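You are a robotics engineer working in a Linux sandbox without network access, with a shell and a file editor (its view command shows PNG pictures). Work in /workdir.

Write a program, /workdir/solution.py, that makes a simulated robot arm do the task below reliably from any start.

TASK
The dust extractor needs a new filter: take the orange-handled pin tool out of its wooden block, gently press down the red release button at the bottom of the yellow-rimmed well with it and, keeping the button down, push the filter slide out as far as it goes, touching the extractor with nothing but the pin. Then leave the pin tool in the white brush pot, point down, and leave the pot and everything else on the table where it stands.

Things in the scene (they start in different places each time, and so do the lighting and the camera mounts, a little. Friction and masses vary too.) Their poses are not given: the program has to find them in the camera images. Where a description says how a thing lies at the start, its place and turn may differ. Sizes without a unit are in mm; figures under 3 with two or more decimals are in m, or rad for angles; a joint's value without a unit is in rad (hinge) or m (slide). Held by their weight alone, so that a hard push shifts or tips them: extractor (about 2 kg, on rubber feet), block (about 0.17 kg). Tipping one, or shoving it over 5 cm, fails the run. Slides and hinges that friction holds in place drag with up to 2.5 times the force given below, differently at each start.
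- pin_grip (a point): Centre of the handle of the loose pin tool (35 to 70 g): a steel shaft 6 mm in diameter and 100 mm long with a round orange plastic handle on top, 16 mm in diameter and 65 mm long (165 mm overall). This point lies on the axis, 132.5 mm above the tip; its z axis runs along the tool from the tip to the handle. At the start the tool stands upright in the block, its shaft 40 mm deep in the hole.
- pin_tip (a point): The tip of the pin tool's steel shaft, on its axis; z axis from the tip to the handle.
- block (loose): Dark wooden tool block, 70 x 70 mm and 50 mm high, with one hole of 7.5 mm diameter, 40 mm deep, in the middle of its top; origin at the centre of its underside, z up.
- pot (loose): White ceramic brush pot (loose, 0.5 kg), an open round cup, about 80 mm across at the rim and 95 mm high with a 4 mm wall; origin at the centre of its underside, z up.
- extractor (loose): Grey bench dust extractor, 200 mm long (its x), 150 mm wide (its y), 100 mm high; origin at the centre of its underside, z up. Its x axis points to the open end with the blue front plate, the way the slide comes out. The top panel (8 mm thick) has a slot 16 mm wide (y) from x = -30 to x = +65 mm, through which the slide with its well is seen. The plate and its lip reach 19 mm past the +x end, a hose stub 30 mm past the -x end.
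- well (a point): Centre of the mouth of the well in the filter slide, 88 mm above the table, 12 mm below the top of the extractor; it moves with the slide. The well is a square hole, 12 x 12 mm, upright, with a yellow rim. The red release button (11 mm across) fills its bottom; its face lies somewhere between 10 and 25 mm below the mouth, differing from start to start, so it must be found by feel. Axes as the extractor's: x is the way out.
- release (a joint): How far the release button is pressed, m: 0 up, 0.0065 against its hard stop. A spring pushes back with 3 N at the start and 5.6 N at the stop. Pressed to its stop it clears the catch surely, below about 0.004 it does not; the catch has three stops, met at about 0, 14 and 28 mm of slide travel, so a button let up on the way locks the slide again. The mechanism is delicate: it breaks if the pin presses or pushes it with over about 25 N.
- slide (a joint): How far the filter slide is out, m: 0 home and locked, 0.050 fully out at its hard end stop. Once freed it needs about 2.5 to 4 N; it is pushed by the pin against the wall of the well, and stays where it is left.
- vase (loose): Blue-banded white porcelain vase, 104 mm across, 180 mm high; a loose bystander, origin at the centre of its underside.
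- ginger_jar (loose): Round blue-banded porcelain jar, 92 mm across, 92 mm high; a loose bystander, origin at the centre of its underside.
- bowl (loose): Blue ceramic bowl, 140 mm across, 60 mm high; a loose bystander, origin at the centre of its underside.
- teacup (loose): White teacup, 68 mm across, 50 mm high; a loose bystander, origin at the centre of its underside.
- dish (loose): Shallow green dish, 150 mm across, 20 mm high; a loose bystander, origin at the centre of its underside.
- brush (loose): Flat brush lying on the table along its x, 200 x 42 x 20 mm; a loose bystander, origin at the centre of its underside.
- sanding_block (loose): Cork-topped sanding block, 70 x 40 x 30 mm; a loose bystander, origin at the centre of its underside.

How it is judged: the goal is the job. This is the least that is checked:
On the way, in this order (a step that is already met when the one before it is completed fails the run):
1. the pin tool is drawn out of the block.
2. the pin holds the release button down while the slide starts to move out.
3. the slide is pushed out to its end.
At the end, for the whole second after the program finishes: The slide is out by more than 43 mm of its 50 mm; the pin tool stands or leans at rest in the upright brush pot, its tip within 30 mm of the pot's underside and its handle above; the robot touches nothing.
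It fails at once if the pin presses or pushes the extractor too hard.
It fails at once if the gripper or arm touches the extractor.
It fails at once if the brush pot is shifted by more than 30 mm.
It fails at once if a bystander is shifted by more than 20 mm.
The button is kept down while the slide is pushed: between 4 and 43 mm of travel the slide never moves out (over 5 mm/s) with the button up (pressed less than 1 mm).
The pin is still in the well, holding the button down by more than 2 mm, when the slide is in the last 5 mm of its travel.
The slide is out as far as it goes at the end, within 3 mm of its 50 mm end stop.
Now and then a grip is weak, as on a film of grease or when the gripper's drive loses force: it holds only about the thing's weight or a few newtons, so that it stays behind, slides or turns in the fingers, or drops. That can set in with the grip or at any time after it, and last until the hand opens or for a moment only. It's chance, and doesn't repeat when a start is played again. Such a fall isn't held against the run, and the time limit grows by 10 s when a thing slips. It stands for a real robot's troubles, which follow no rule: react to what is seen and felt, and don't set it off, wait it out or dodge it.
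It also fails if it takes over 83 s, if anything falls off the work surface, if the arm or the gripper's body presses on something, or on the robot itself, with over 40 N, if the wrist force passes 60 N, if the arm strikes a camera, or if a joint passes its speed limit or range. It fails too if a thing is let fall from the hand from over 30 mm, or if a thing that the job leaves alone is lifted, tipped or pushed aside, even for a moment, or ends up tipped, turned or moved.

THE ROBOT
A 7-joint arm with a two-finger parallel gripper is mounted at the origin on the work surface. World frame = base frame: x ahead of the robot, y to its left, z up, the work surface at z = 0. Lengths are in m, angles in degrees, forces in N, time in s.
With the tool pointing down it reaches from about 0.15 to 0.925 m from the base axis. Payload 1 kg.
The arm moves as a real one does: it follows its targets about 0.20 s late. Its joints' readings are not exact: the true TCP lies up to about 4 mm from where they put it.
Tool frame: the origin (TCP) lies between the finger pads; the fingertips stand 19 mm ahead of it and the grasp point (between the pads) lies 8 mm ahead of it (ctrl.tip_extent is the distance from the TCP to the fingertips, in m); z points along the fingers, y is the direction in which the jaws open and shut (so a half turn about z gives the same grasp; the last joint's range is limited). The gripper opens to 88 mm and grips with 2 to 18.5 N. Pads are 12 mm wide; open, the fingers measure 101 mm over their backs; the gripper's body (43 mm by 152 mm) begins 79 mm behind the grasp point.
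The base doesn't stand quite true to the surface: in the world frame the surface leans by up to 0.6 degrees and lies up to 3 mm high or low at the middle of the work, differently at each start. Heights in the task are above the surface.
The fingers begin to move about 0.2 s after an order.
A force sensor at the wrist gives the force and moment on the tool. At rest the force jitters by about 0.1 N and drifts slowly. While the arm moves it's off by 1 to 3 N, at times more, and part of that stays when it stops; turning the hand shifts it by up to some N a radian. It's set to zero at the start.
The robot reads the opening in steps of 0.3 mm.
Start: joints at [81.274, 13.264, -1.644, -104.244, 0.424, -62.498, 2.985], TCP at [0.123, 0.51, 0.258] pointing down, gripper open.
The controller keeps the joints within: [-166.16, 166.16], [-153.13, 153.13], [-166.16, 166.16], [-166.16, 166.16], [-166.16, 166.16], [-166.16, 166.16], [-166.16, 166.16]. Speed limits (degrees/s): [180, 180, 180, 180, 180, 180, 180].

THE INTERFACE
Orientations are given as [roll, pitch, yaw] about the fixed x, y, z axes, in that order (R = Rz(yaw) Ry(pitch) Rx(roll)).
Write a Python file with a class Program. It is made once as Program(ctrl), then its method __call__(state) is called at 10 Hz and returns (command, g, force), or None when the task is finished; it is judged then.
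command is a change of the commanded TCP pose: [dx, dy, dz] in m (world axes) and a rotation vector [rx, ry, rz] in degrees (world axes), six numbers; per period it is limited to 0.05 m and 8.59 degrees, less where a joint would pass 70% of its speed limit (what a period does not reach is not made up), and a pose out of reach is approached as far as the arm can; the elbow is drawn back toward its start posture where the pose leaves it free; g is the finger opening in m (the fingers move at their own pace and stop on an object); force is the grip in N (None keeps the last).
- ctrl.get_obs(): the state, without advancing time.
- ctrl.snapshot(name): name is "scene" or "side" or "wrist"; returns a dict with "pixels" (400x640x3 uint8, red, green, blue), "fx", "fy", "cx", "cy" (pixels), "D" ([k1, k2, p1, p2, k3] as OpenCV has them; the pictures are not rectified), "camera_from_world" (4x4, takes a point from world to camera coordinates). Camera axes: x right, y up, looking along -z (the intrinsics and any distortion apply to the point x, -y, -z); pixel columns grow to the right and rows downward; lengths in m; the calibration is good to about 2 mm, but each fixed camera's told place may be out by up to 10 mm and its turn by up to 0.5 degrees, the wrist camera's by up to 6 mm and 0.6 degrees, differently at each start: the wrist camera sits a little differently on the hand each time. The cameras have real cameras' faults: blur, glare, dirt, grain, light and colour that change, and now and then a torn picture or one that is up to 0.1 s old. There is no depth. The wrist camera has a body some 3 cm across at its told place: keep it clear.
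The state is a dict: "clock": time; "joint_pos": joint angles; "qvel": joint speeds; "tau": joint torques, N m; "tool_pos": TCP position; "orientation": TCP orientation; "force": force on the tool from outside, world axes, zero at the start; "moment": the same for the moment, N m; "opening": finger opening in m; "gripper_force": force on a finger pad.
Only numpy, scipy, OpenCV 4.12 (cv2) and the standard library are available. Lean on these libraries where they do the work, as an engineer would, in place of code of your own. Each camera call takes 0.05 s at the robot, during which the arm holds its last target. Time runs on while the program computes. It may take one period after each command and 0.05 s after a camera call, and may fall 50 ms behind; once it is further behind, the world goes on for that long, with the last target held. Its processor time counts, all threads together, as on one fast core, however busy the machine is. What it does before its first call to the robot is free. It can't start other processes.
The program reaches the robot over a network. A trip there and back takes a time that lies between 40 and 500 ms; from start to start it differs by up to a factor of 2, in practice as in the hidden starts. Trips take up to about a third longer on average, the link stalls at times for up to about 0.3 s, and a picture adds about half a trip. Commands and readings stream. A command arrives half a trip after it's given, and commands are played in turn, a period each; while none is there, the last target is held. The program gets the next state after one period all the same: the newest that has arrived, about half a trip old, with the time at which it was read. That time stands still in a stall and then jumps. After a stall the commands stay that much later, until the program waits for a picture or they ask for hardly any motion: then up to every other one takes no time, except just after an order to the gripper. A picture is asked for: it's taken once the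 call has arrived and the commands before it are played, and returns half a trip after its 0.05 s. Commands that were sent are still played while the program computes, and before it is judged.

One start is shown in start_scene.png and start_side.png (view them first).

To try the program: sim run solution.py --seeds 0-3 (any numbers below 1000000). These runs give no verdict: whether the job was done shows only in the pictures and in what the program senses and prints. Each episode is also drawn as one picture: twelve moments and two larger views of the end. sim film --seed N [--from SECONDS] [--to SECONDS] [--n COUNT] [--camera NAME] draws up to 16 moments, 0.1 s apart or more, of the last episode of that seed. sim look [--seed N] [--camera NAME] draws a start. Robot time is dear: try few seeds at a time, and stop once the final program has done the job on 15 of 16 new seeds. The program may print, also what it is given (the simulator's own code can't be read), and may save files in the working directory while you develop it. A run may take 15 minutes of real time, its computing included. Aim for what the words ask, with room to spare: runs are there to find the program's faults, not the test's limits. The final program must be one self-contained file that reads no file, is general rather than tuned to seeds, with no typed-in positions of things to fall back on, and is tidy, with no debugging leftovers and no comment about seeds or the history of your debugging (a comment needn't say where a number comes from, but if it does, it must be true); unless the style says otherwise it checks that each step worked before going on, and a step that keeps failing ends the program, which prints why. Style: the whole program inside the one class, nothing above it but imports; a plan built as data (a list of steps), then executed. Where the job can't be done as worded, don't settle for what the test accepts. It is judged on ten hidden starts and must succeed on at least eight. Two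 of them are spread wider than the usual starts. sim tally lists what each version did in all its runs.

View /workdir/start_scene.png

View /workdir/start_side.png

```bash
cd /workdir; ls -la; sim --help; sim run --help; sim look --help; sim film --help; nproc; python3 -c "import sys,scipy,numpy;print(sys.version,scipy.__version__,numpy.__version__)"
```

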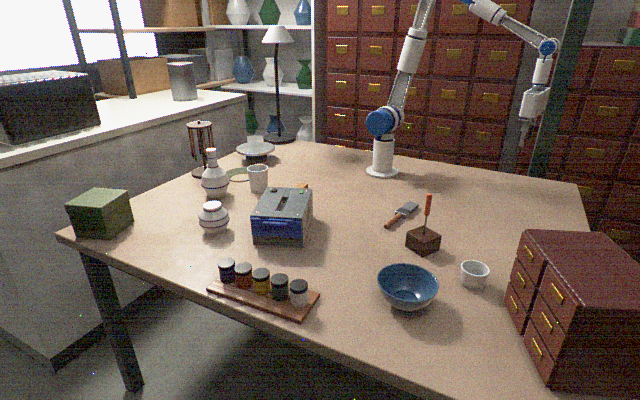

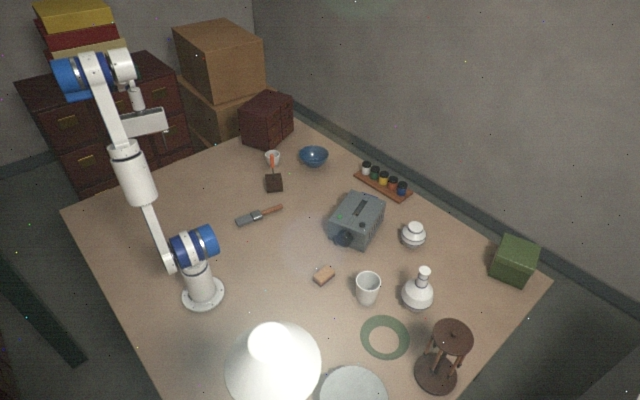

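```text
total 888
drwxr-xr-x  3 agent agent   4096 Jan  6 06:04 .
drwxr-xr-x 23 root  root    4096 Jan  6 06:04 ..
drwxr-xr-x  2 agent agent   4096 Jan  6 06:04 pics
-rw-r--r--  1 agent agent 539331 Jan  1  1970 start_scene.png
-rw-r--r--  1 agent agent 355518 Jan  1  1970 start_side.png
usage: sim [-h] {run,look,film,tally} ...

positional arguments:
  {run,look,film,tally}

options:
  -h, --help            show this help message and exit
usage: sim run [-h] [--seeds SEEDS] [--film] program

positional arguments:
  program

options:
  -h, --help     show this help message and exit
  --seeds SEEDS
  --film
usage: sim look [-h] [--seed SEED] [--camera CAMERA]

options:
  -h, --help       show this help message and exit
  --seed SEED
  --camera CAMERA
usage: sim film [-h] [--seed SEED] [--from START] [--to STOP] [--n N]
                [--camera CAMERA]

options:
  -h, --help       show this help message and exit
  --seed SEED
  --from START
  --to STOP
  --n N
  --camera CAMERA
4
3.13.15 (main, Aug  5 2026, 12:25:43) [GCC 15.3.0] 1.16.1 2.3.5
```

```bash
cd /workdir; for s in 1 2 3; do sim look --seed $s; done; sim look --seed 1 --camera wrist; ls -la pics; sim tally
```

```text
picture: /workdir/pics/look_1.png
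picture: /workdir/pics/look_2.png
picture: /workdir/pics/look_3.png
picture: /workdir/pics/look_4.png
total 1484
drwxr-xr-x 2 agent agent   4096 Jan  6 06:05 .
drwxr-xr-x 3 agent agent   4096 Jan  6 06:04 ..
-rw-r--r-- 1 agent agent 395171 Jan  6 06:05 look_1.png
-rw-r--r-- 1 agent agent 395936 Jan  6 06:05 look_2.png
-rw-r--r-- 1 agent agent 396127 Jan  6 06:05 look_3.png
-rw-r--r-- 1 agent agent 318176 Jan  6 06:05 look_4.png
no runs yet
```

View /workdir/pics/look_1.png

View /workdir/pics/look_2.png

View /workdir/pics/look_3.png

View /workdir/pics/look_4.png

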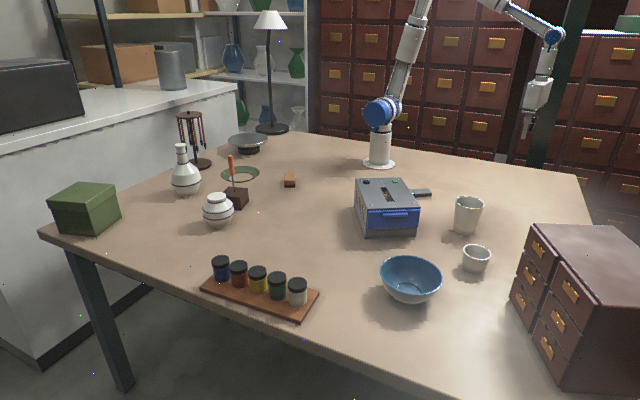

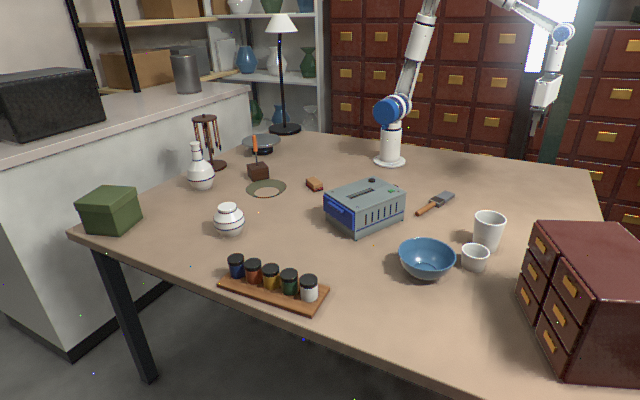

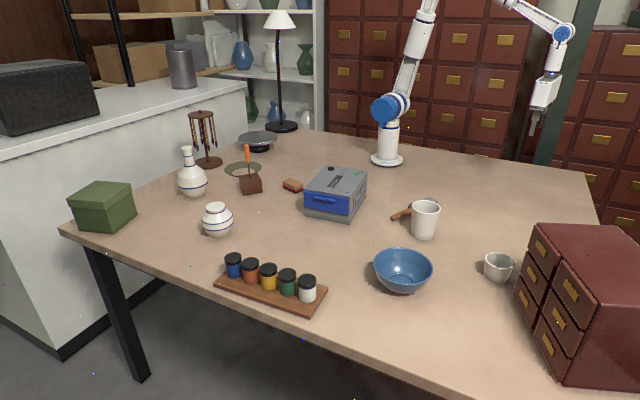

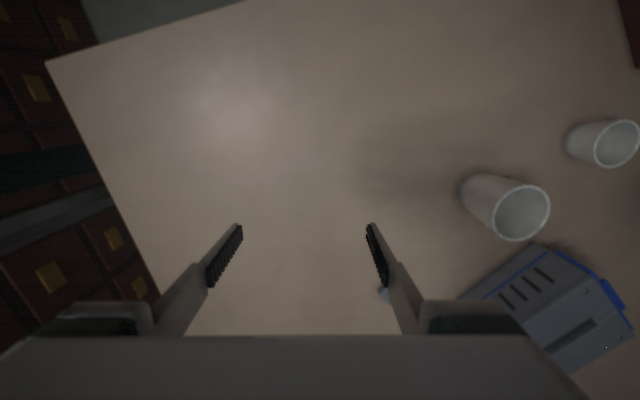

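```bash
cd /workdir; mkdir -p data; cat > probe.py <<'E'
import numpy as np, cv2, pickle, time, os
from scipy.spatial.transform import Rotation as Rot
class Program:
    def __init__(s, ctrl):
        s.c=ctrl; s.g=s.run(); s.log=[]
        print([a for a in dir(ctrl) if not a.startswith('_')], ctrl.tip_extent)
        s.tag=str(len(os.listdir('/workdir/data')))
    def __call__(s, st):
        s.st=st
        s.log.append(('st',st))
        return next(s.g,None)
    def snap(s,n):
        p=s.c.snapshot(n); o=s.c.get_obs(); s.log.append((n,p,o)); 
        print(n,o['clock'],{k:np.round(v,4).tolist() for k,v in p.items() if k!='pixels'})
    def move(s,p,yaw=0):
        d=np.array(p)-s.p; n=int(max(np.linalg.norm(d)/0.025,abs(yaw)/5))+3
        t=np.linspace(0,1,n+1); t=t*t*(3-2*t)
        for f in np.diff(t):
            yield [*(d*f),0,0,yaw*f],0.088,None
        s.p=np.array(p)
        for i in range(7): yield [0]*6,0.088,None
        print(s.st['clock'],s.st['tool_pos'],s.st['orientation'],s.st['joint_pos'],s.st['force'])
    def run(s):
        print(s.st)
        s.p=np.array(s.st['tool_pos'])
        for n in ['scene','side','wrist']: s.snap(n)
        yield from s.move([0.35,0.25,0.33],-45)
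        s.snap('wrist')
        yield from s.move([0.42,0.0,0.33],-45)
        s.snap('wrist')
        yield from s.move([0.35,-0.25,0.33],0)
        s.snap('wrist')
        pickle.dump(s.log,open('/workdir/data/p%s.pkl'%s.tag,'wb'))
E
sim run probe.py --seeds 1; ls data pics
```

```text
seed 1: ran (9.66 s)
  peaks (forces smoothed over 0.04 s; joint_speed as a share of its limit): {'wrist_N': 0.38, 'joint_speed': 0.23}
  printed:
    ['PlanningError', 'get_obs', 'snapshot', 'tip_extent'] 0.019
    {'clock': 0.0, 'joint_pos': array([  81.27452576,   13.30233846,   -1.63989641, -104.29661444,
              0.43521035,  -62.4945919 ,    2.98504603]), 'qvel': array([-0.04939471, -0.00367511,  0.05974976,  0.11399023,  0.03516129,
            0.02277102,  0.05469123]), 'tau': array([ -0.11564962, -10.93075725,  -0.39470816,   5.86609923,
            -0.20315039,   0.03243961,   0.0236217 ]), 'tool_pos': array([0.12248153, 0.51010517, 0.25677471]), 'orientation': array([-1.79996141e+02,  8.79615851e-02,  7.64919816e+01]), 'force': array([0., 0., 0.]), 'moment': array([ 0.00304819, -0.00697413,  0.00206337]), 'gripper_force': 0.0, 'opening': 0.088128}
    scene 0.2167 {'fx': 366.35, 'fy': 366.46, 'cx': 321.98, 'cy': 193.03, 'D': [-0.0326, 0.0369, -0.0002, -0.0002, -0.0128], 'camera_from_world': [[-0.4369, 0.8994, 0.0113, 0.2437], [-0.3958, -0.2035, 0.8955, 0.1274], [0.8077, 0.3868, 0.4449, -1.5504], [0.0, 0.0, 0.0, 1.0]]}
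    side 0.5417 {'fx': 390.29, 'fy': 389.74, 'cx': 325.39, 'cy': 200.27, 'D': [-0.0514, 0.0587, -0.0005, 0.0008, -0.0193], 'camera_from_world': [[0.7008, -0.7129, -0.0252, -0.395], [0.5041, 0.47, 0.7245, -0.3374], [-0.5047, -0.5204, 0.6888, -1.2711], [0.0, 0.0, 0.0, 1.0]]}
    wrist 0.8667 {'fx': 224.8, 'fy': 240.4667, 'cx': 321.8333, 'cy': 180.8333, 'D': [0.0, 0.0, 0.0, 0.0, 0.0], 'camera_from_world': [[0.9723, -0.2339, 0.0002, -0.0087], [0.2244, 0.9326, -0.2825, -0.4657], [0.0659, 0.2748, 0.9593, -0.539], [0.0, 0.0, 0.0, 1.0]]}
    3.275 [0.35038463 0.25077446 0.33115308] [-1.79988989e+02 -5.53625700e-02  3.15412462e+01] [  56.33734823    1.78283148  -16.69931603 -107.63525818    0.54633005
      -70.60150594    7.92345905] [-4.13789097 -0.92720661 -0.09519855]
    wrist 3.6083 {'fx': 224.8, 'fy': 240.4667, 'cx': 321.8333, 'cy': 180.8333, 'D': [0.0, 0.0, 0.0, 0.0, 0.0], 'camera_from_world': [[0.5225, -0.8527, 0.0001, 0.0218], [0.8186, 0.5016, -0.2798, -0.3551], [0.2386, 0.1463, 0.9601, -0.5828], [0.0, 0.0, 0.0, 1.0]]}
    5.6 [0.42060574 0.00077221 0.33060655] [ 1.79975927e+02  2.52391884e-02 -1.34805247e+01] [  27.47146301    1.47266053  -22.93728266 -108.07998894    0.59244479
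      -70.59615524   17.82435059] [-8.18005913  1.38501294 -0.02324046]
    wrist 5.9417 {'fx': 224.8, 'fy': 240.4667, 'cx': 321.8333, 'cy': 180.8333, 'D': [0.0, 0.0, 0.0, 0.0, 0.0], 'camera_from_world': [[-0.2336, -0.9723, 0.0004, 0.0898], [0.9332, -0.2243, -0.2808, -0.3346], [0.2731, -0.0652, 0.9598, -0.5769], [0.0, 0.0, 0.0, 1.0]]}
    7.9417 [ 0.35102348 -0.24952105  0.33068439] [ 1.79975497e+02 -2.23492074e-03 -1.34578294e+01] [  -5.8142058     3.13166899  -25.7896978  -106.64066717    1.42055686
      -70.53484576  -18.5857795 ] [-7.82696007  1.1083911   0.20254493]
    wrist 8.2833 {'fx': 224.8, 'fy': 240.4667, 'cx': 321.8333, 'cy': 180.8333, 'D': [0.0, 0.0, 0.0, 0.0, 0.0], 'camera_from_world': [[-0.2331, -0.9725, 0.0007, -0.1702], [0.9334, -0.2239, -0.2803, -0.3257], [0.2727, -0.0647, 0.9599, -0.574], [0.0, 0.0, 0.0, 1.0]]}
seed 1 drawn, picture: /workdir/pics/film_1_1.png
1 run
data:
p0.pkl

pics:
film_1_1.png
look_1.png
look_2.png
look_3.png
look_4.png
```

```bash
cd /workdir; cat > show.py <<'E'
import pickle,sys,cv2,numpy as np
from scipy.spatial.transform import Rotation as Rot
L=pickle.load(open(sys.argv[1],'rb'))
ims=[]
for e in L:
    if e[0]=='st': continue
    ims.append(e[1]['pixels'][:,:,::-1])
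    T=np.linalg.inv(e[1]['camera_from_world'])
    if e[0]=='wrist':
        R=Rot.from_euler('xyz',e[2]['orientation'],degrees=True).as_matrix()
        print(R.T@(T[:3,3]-e[2]['tool_pos']),np.round(R.T@T[:3,:3],3).tolist())
    else: print(e[0],T[:3,3])
if len(ims)%2: ims.append(ims[0]*0)
cv2.imwrite('v.png',np.vstack([np.hstack(ims[i:i+2]) for i in range(0,len(ims),2)]))
for e in L:
    if e[0]=='st': print(round(e[1]['clock'],2),np.round(e[1]['tool_pos'],4),np.round(e[1]['force'],2),np.round(e[1]['moment'],3))
E
python3 show.py data/p0.pkl
```

View /workdir/v.png

View /workdir/pics/film_1_1.png

```text
scene [1.40926799 0.40640901 0.57296522]
side [-0.19457297 -0.78449707  1.11006903]
[ 0.07423241  0.00888882 -0.12880225] [[-0.0, 0.96, 0.281], [1.0, 0.0, -0.0], [-0.0, 0.281, -0.96]]
[ 0.07442624  0.00882351 -0.12915998] [[-0.0, 0.96, 0.28], [1.0, 0.0, -0.0], [-0.0, 0.28, -0.96]]
[ 0.07446451  0.00873    -0.12888124] [[-0.0, 0.96, 0.281], [1.0, 0.0, -0.0], [-0.0, 0.281, -0.96]]
[ 0.07451746  0.0088624  -0.12893233] [[-0.0, 0.96, 0.281], [1.0, 0.0, -0.001], [-0.001, 0.281, -0.96]]
0.0 [0.1225 0.5101 0.2568] [0. 0. 0.] [ 0.003 -0.007  0.002]
0.98 [0.1225 0.5101 0.2568] [-0.05  0.05 -0.02] [ 0.002 -0.004  0.003]
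1.07 [0.1225 0.5101 0.2568] [ 0.02  0.02 -0.  ] [0.005 0.002 0.   ]
1.18 [0.1225 0.5101 0.2568] [-0.06  0.13 -0.03] [ 0.014 -0.     0.003]
1.27 [0.123  0.5095 0.2573] [-0.16  0.37  0.15] [ 0.016  0.01  -0.   ]
1.38 [0.1276 0.5043 0.2589] [-0.01  0.6   0.24] [0.017 0.01  0.009]
1.47 [0.1351 0.4961 0.2614] [-0.12  0.63 -0.58] [0.007 0.015 0.005]
1.57 [0.1463 0.4837 0.2651] [-0.65  0.39 -0.38] [0.005 0.011 0.002]
1.67 [0.1603 0.4681 0.2697] [-1.6   0.62 -0.17] [0.002 0.012 0.011]
1.78 [0.1794 0.4468 0.2758] [-1.66  0.06  0.37] [0.017 0.014 0.01 ]
1.85 [0.1911 0.4336 0.2796] [-0.78 -0.14  1.52] [0.006 0.014 0.001]
1.94 [0.2076 0.415  0.2849] [-0.41  0.38 -0.4 ] [0.006 0.018 0.009]
2.08 [0.2346 0.3842 0.2936] [-1.23 -0.04 -0.02] [-0.004  0.012  0.016]
2.17 [0.2526 0.3637 0.2993] [-1.17  0.13 -0.27] [-0.008  0.016  0.003]
2.28 [0.2732 0.3396 0.3058] [-1.87 -0.68  0.81] [-0.003  0.015  0.008]
2.38 [0.2906 0.3179 0.3107] [-2.87 -0.78  0.36] [-0.019  0.015  0.01 ]
2.48 [0.3057 0.3002 0.3155] [-3.23 -1.19 -0.28] [-0.007  0.013  0.014]
2.57 [0.3192 0.2846 0.3199] [-3.4  -0.9  -0.55] [-0.011  0.008  0.011]
2.68 [0.3331 0.2684 0.3244] [-3.76 -1.68  0.44] [-0.017  0.009 -0.003]
2.78 [0.3417 0.259  0.3275] [-3.96 -0.96  0.8 ] [-0.02   0.014  0.007]
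2.88 [0.3465 0.2538 0.3292] [-4.17 -0.76 -0.01] [-0.019  0.019  0.004]
2.98 [0.3492 0.2505 0.33  ] [-4.51 -1.1  -0.04] [-0.013  0.014  0.002]
3.08 [0.3498 0.2502 0.3303] [-4.32 -1.    0.05] [-0.001  0.021  0.012]
3.18 [0.3501 0.2505 0.3308] [-4.26 -0.86  0.02] [-0.01   0.025  0.002]
3.27 [0.3504 0.2508 0.3312] [-4.14 -0.93 -0.1 ] [-0.006  0.03   0.007]
3.71 [0.3502 0.2505 0.3309] [-4.14 -0.81 -0.21] [-0.007  0.016  0.002]
3.82 [0.3502 0.2504 0.3308] [-4.04 -0.84 -0.21] [-0.005  0.022  0.007]
3.9 [0.3503 0.25   0.3308] [-4.48 -0.67 -0.09] [-0.001  0.025 -0.   ]
3.99 [0.351  0.2474 0.3307] [-4.84 -0.64 -0.1 ] [0.004 0.039 0.003]
4.11 [0.3532 0.2393 0.3307] [-4.22 -0.35 -0.16] [0.025 0.034 0.008]
4.21 [0.3574 0.2251 0.3307] [-4.43 -0.88 -0.08] [ 0.017  0.028 -0.004]
4.32 [0.3639 0.2033 0.3308] [-4.5  -0.9  -0.27] [ 0.003  0.026 -0.002]
4.42 [0.3702 0.1812 0.3309] [-5.23 -0.89  0.33] [-0.006  0.04  -0.017]
4.51 [0.3763 0.1601 0.3309] [-5.87  0.16  0.34] [ 0.006  0.036 -0.013]
4.61 [0.3838 0.1339 0.3309] [-5.5  -0.43  0.58] [ 0.     0.042 -0.013]
4.7 [0.3904 0.1083 0.3308] [-5.86 -0.96 -0.67] [-0.002  0.043 -0.017]
4.79 [0.3964 0.083  0.3306] [-7.38 -0.18  0.31] [-0.003  0.032 -0.025]
4.92 [0.4046 0.0519 0.3306] [-7.68  0.6  -0.3 ] [-0.006  0.03  -0.038]
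4.97 [0.4079 0.0392 0.3306] [-7.77  0.16  0.58] [-0.002  0.031 -0.034]
5.1 [0.4136 0.0174 0.3306] [-7.65  1.08 -0.03] [-0.013  0.03  -0.037]
5.21 [0.4166 0.0057 0.3306] [-7.72  1.05 -0.08] [-0.015  0.033 -0.049]
5.31 [0.4182 0.0009 0.3307] [-8.17  1.12  0.05] [-0.005  0.035 -0.04 ]
5.39 [4.190e-01 4.000e-04 3.307e-01] [-8.17  1.22 -0.05] [ 0.006  0.045 -0.046]
5.5 [0.4199 0.0007 0.3306] [-8.09  1.09  0.1 ] [ 0.008  0.041 -0.052]
5.6 [0.4206 0.0008 0.3306] [-8.18  1.39 -0.02] [ 0.008  0.045 -0.048]
6.03 [4.203e-01 4.000e-04 3.308e-01] [-8.25  1.11  0.17] [ 0.005  0.036 -0.046]
6.13 [4.203e-01 4.000e-04 3.308e-01] [-8.1   1.3   0.07] [ 0.017  0.04  -0.046]
6.25 [0.4201 0.     0.3308] [-8.18  1.54  0.21] [ 0.02   0.046 -0.043]
6.35 [ 0.4194 -0.0026  0.3307] [-8.28  1.47 -0.25] [ 0.019  0.035 -0.051]
6.44 [ 0.4176 -0.0093  0.3307] [-7.64  1.67 -0.01] [ 0.022  0.042 -0.045]
6.53 [ 0.4146 -0.0203  0.3307] [-7.81  1.79 -0.05] [ 0.026  0.047 -0.048]
6.65 [ 0.4091 -0.0417  0.3308] [-7.99  0.99  0.01] [ 0.018  0.034 -0.038]
6.75 [ 0.4032 -0.0639  0.3308] [-7.63  1.38  0.27] [ 0.011  0.045 -0.041]
6.81 [ 0.3992 -0.0785  0.3309] [-8.18  1.78 -0.94] [ 0.011  0.044 -0.059]
6.94 [ 0.3886 -0.1148  0.3307] [-8.53  1.7   0.28] [ 0.003  0.041 -0.05 ]
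7.05 [ 0.3794 -0.1448  0.3305] [-7.46  1.3  -0.38] [ 0.01   0.051 -0.039]
7.15 [ 0.3718 -0.1716  0.3306] [-8.27  2.34  0.08] [ 0.003  0.052 -0.054]
7.23 [ 0.3659 -0.1922  0.3306] [-8.09  0.65 -0.71] [-0.003  0.046 -0.046]
7.32 [ 0.3606 -0.2104  0.3306] [-8.42  0.43  0.01] [-0.012  0.056 -0.046]
7.43 [ 0.3546 -0.2304  0.3305] [-8.04  1.    0.15] [-0.009  0.061 -0.045]
7.52 [ 0.3513 -0.2404  0.3305] [-8.4   0.87  0.26] [-0.019  0.051 -0.05 ]
7.65 [ 0.3493 -0.2475  0.3306] [-8.01  0.89  0.02] [-0.006  0.048 -0.057]
7.75 [ 0.3498 -0.2485  0.3305] [-7.97  1.02  0.25] [ 0.004  0.04  -0.047]
7.83 [ 0.3504 -0.249   0.3304] [-8.1   1.34  0.2 ] [ 0.003  0.043 -0.051]
7.94 [ 0.351  -0.2495  0.3307] [-7.83  1.11  0.2 ] [ 0.003  0.045 -0.049]
```

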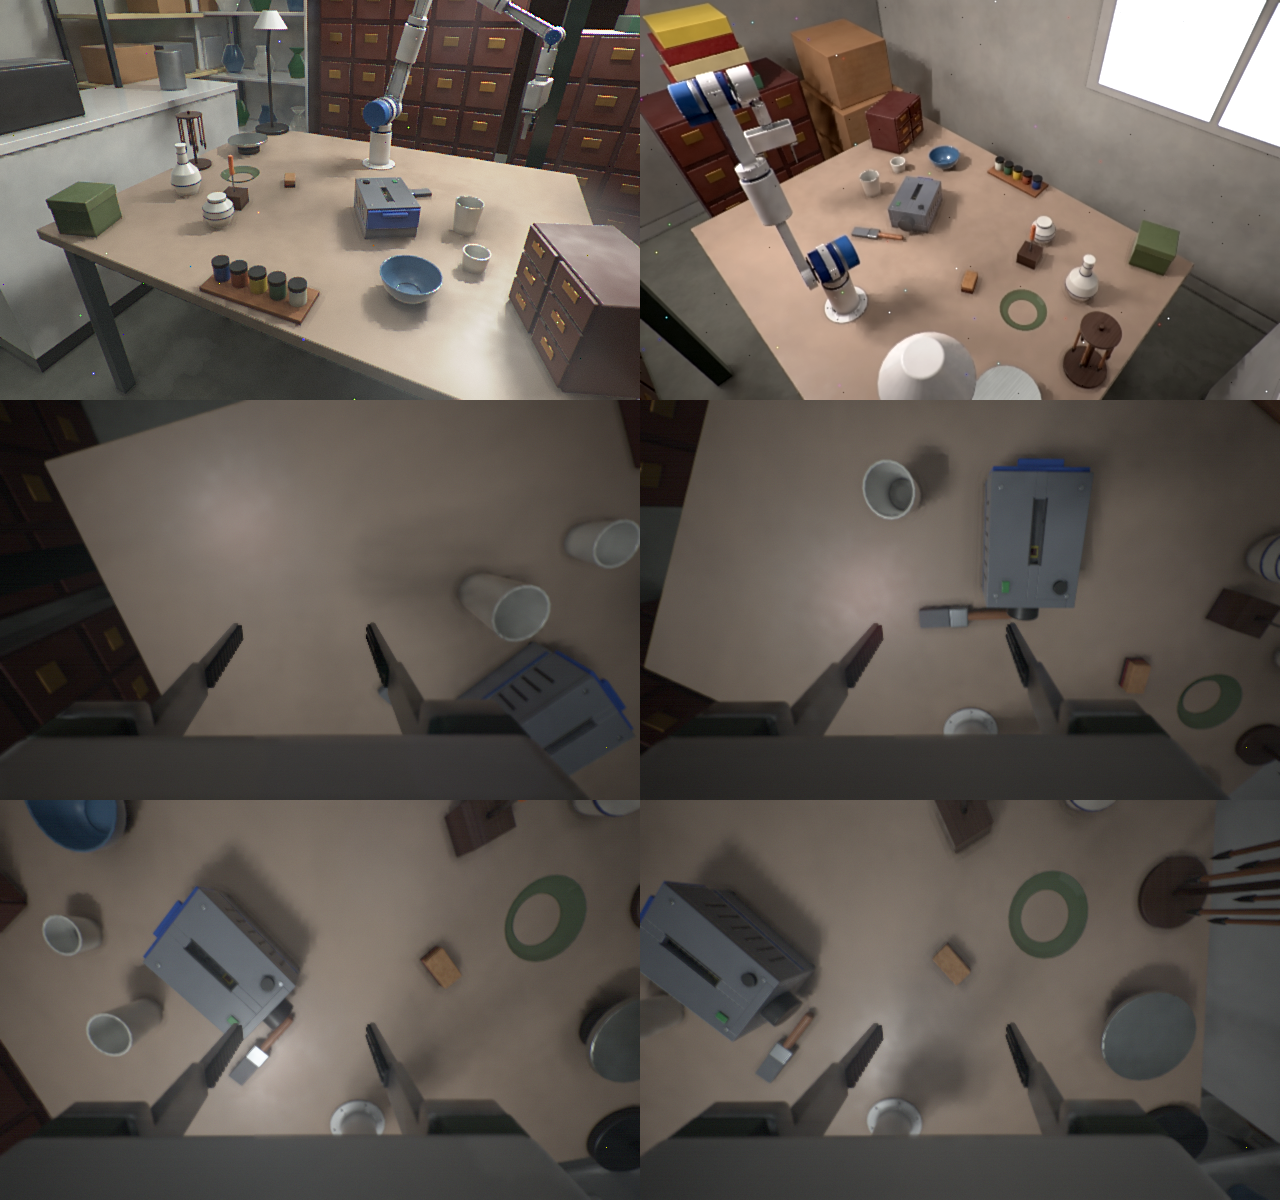

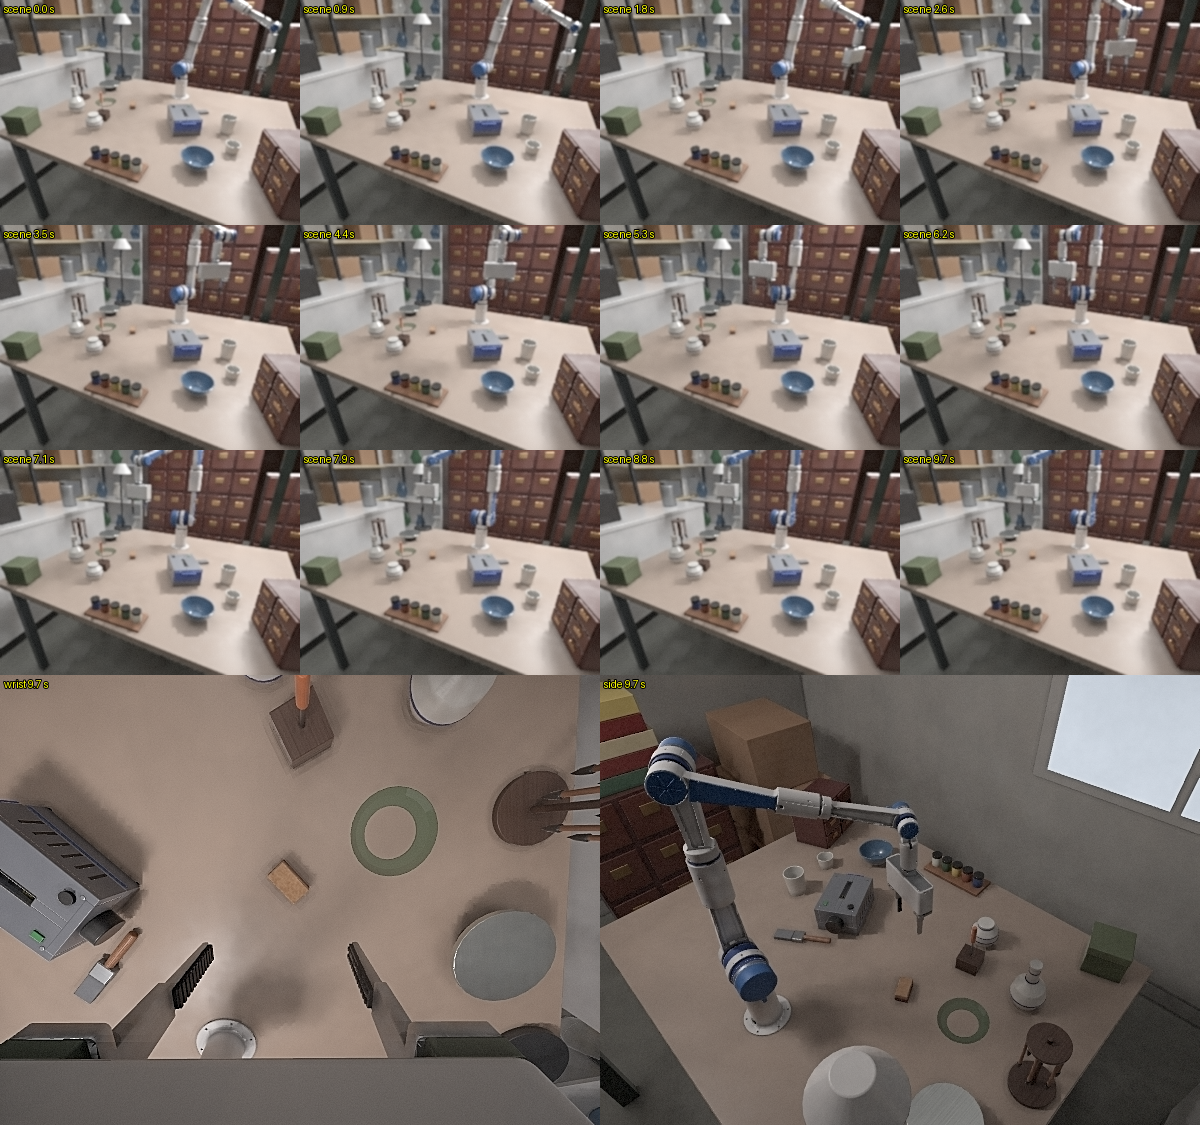

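```bash
cd /workdir; cat > probe.py <<'E'
import numpy as np, cv2, pickle, time, os
from scipy.spatial.transform import Rotation as Rot
class Program:
    def __init__(s, ctrl):
        s.c=ctrl; s.g=s.run(); s.log=[]
    def __call__(s, st):
        s.st=st
        s.log.append(('st',st))
        return next(s.g,None)
    def snap(s,n):
        p=s.c.snapshot(n); o=s.c.get_obs(); s.log.append((n,p,o)); 
    def move(s,p,yaw=0,pitch=0):
        R=Rot.from_euler('xyz',[180,-pitch,yaw],degrees=True)
        r=(R*s.R.inv()).as_rotvec(degrees=True)
        d=np.array(p)-s.p; n=int(max(np.linalg.norm(d)/0.028,np.linalg.norm(r)/5))+3
        t=np.linspace(0,1,n+1); t=t*t*(3-2*t)
        for f in np.diff(t):
            yield [*(d*f),*(r*f)],0.088,None
        s.p=np.array(p); s.R=R
        for i in range(4): yield [0]*6,0.088,None
    def run(s):
        s.p=np.array(s.st['tool_pos']); s.R=Rot.from_euler('xyz',s.st['orientation'],degrees=True)
        for n in ['scene','side','wrist']: s.snap(n)
        yield from s.move([0.40,0.0,0.42],0,20)
        s.snap('wrist')
        print(s.st['clock'],s.st['tool_pos'],s.st['orientation'],s.st['joint_pos'],s.st['force'])
        pickle.dump(s.log,open('/workdir/data/s%d.pkl'%(time.time()*1000),'wb'))
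E
sim run probe.py --seeds 0-7; ls data
```

```text
seed 0: ran (5.11 s)
  peaks (forces smoothed over 0.04 s; joint_speed as a share of its limit): {'wrist_N': 0.31, 'joint_speed': 0.17}
  printed:
    3.475 [ 0.3979909  -0.00080514  0.41945002] [-1.79916926e+02 -1.99662175e+01 -3.04887849e-02] [  40.15895356  -16.69070091  -24.42627566 -112.10586918  -13.32624768
      -64.22063318   19.31706877] [ 6.58694771 -7.85466218  2.92533068]
seed 1: ran (5.39 s)
  peaks (forces smoothed over 0.04 s; joint_speed as a share of its limit): {'wrist_N': 0.31, 'joint_speed': 0.16}
  printed:
    3.6833 [ 3.97702616e-01 -3.43707338e-04  4.19497817e-01] [-1.79914116e+02 -1.99899961e+01 -9.03534873e-03] [  40.54752487  -16.77302215  -24.59726646 -112.13051006  -13.48568357
      -64.25367523   19.55161863] [-8.40886781  0.2018138  -1.84268699]
seed 2: ran (5.37 s)
  peaks (forces smoothed over 0.04 s; joint_speed as a share of its limit): {'wrist_N': 0.31, 'joint_speed': 0.17}
  printed:
    3.6833 [ 3.97786459e-01 -4.00535734e-04  4.19557816e-01] [-1.79913690e+02 -1.99914622e+01 -1.76601421e-02] [  40.42650391  -16.75365901  -24.52865993 -112.1214313   -13.44156693
      -64.24525278   19.49609512] [-2.70686924 -1.5903368  -0.03129888]
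seed 3: ran (5.01 s)
  peaks (forces smoothed over 0.04 s; joint_speed as a share of its limit): {'wrist_N': 0.31, 'joint_speed': 0.17}
  printed:
    3.4083 [ 0.39828726 -0.00069913  0.41930134] [-1.79928179e+02 -1.99469570e+01 -3.05670725e-02] [  39.80959765  -16.60385386  -24.21133005 -112.10088956  -13.18740888
      -64.17406505   19.15601947] [ 0.03670992 -2.24216654  0.2378216 ]
seed 4: ran (5.1 s)
  peaks (forces smoothed over 0.04 s; joint_speed as a share of its limit): {'wrist_N': 0.31, 'joint_speed': 0.17}
  printed:
    3.4667 [ 0.39810797 -0.00076884  0.41951025] [-1.79919290e+02 -1.99791731e+01 -3.46341589e-02] [  40.04305411  -16.67274032  -24.34762863 -112.10201579  -13.29128929
      -64.20067634   19.27666694] [ 0.23681265  5.1778686  -1.35520101]
seed 5: ran (5.23 s)
  peaks (forces smoothed over 0.04 s; joint_speed as a share of its limit): {'wrist_N': 0.41, 'joint_speed': 0.16}
  printed:
    3.5667 [ 0.3977804  -0.00079546  0.41931324] [-1.79914335e+02 -1.99527902e+01 -2.03499508e-02] [  40.39692884  -16.72998273  -24.57464226 -112.12206559  -13.40727093
      -64.24659447   19.4164914 ] [ 1.57632577 -1.58927857  0.49160889]
seed 6: ran (5.08 s)
  peaks (forces smoothed over 0.04 s; joint_speed as a share of its limit): {'wrist_N': 0.5, 'joint_speed': 0.17}
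  printed:
    3.3833 [3.96902981e-01 3.80679264e-04 4.18467151e-01] [-1.79951141e+02 -1.98782224e+01  1.23430533e-01] [  41.41524221  -16.86463548  -25.07399383 -112.22533514  -13.76189125
      -64.3433062    19.89784871] [ 3.17545378 -5.6865836   1.81925557]
seed 7: ran (5.02 s)
  peaks (forces smoothed over 0.04 s; joint_speed as a share of its limit): {'wrist_N': 0.66, 'joint_speed': 0.17}
  printed:
    3.3583 [ 3.97635830e-01 -1.47531742e-04  4.18609297e-01] [-1.79962215e+02 -1.98724949e+01  6.96640134e-02] [  40.88768846  -16.718374    -24.83992565 -112.15566658  -13.5549639
      -64.2828351    19.60845315] [-1.56133957 -3.82056199  0.63901803]
seed 0 drawn, picture: /workdir/pics/film_9_0.png
seed 1 drawn, picture: /workdir/pics/film_9_1.png
seed 2 drawn, picture: /workdir/pics/film_9_2.png
seed 3 drawn, picture: /workdir/pics/film_9_3.png
seed 4 drawn, picture: /workdir/pics/film_9_4.png
seed 5 drawn, picture: /workdir/pics/film_9_5.png
seed 6 drawn, picture: /workdir/pics/film_9_6.png
seed 7 drawn, picture: /workdir/pics/film_9_7.png
8 run
p0.pkl
s1799215742670.pkl
s1799215745760.pkl
s1799215746960.pkl
s1799215749397.pkl
s1799215761940.pkl
s1799215765037.pkl
s1799215766049.pkl
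s1799215770310.pkl
```

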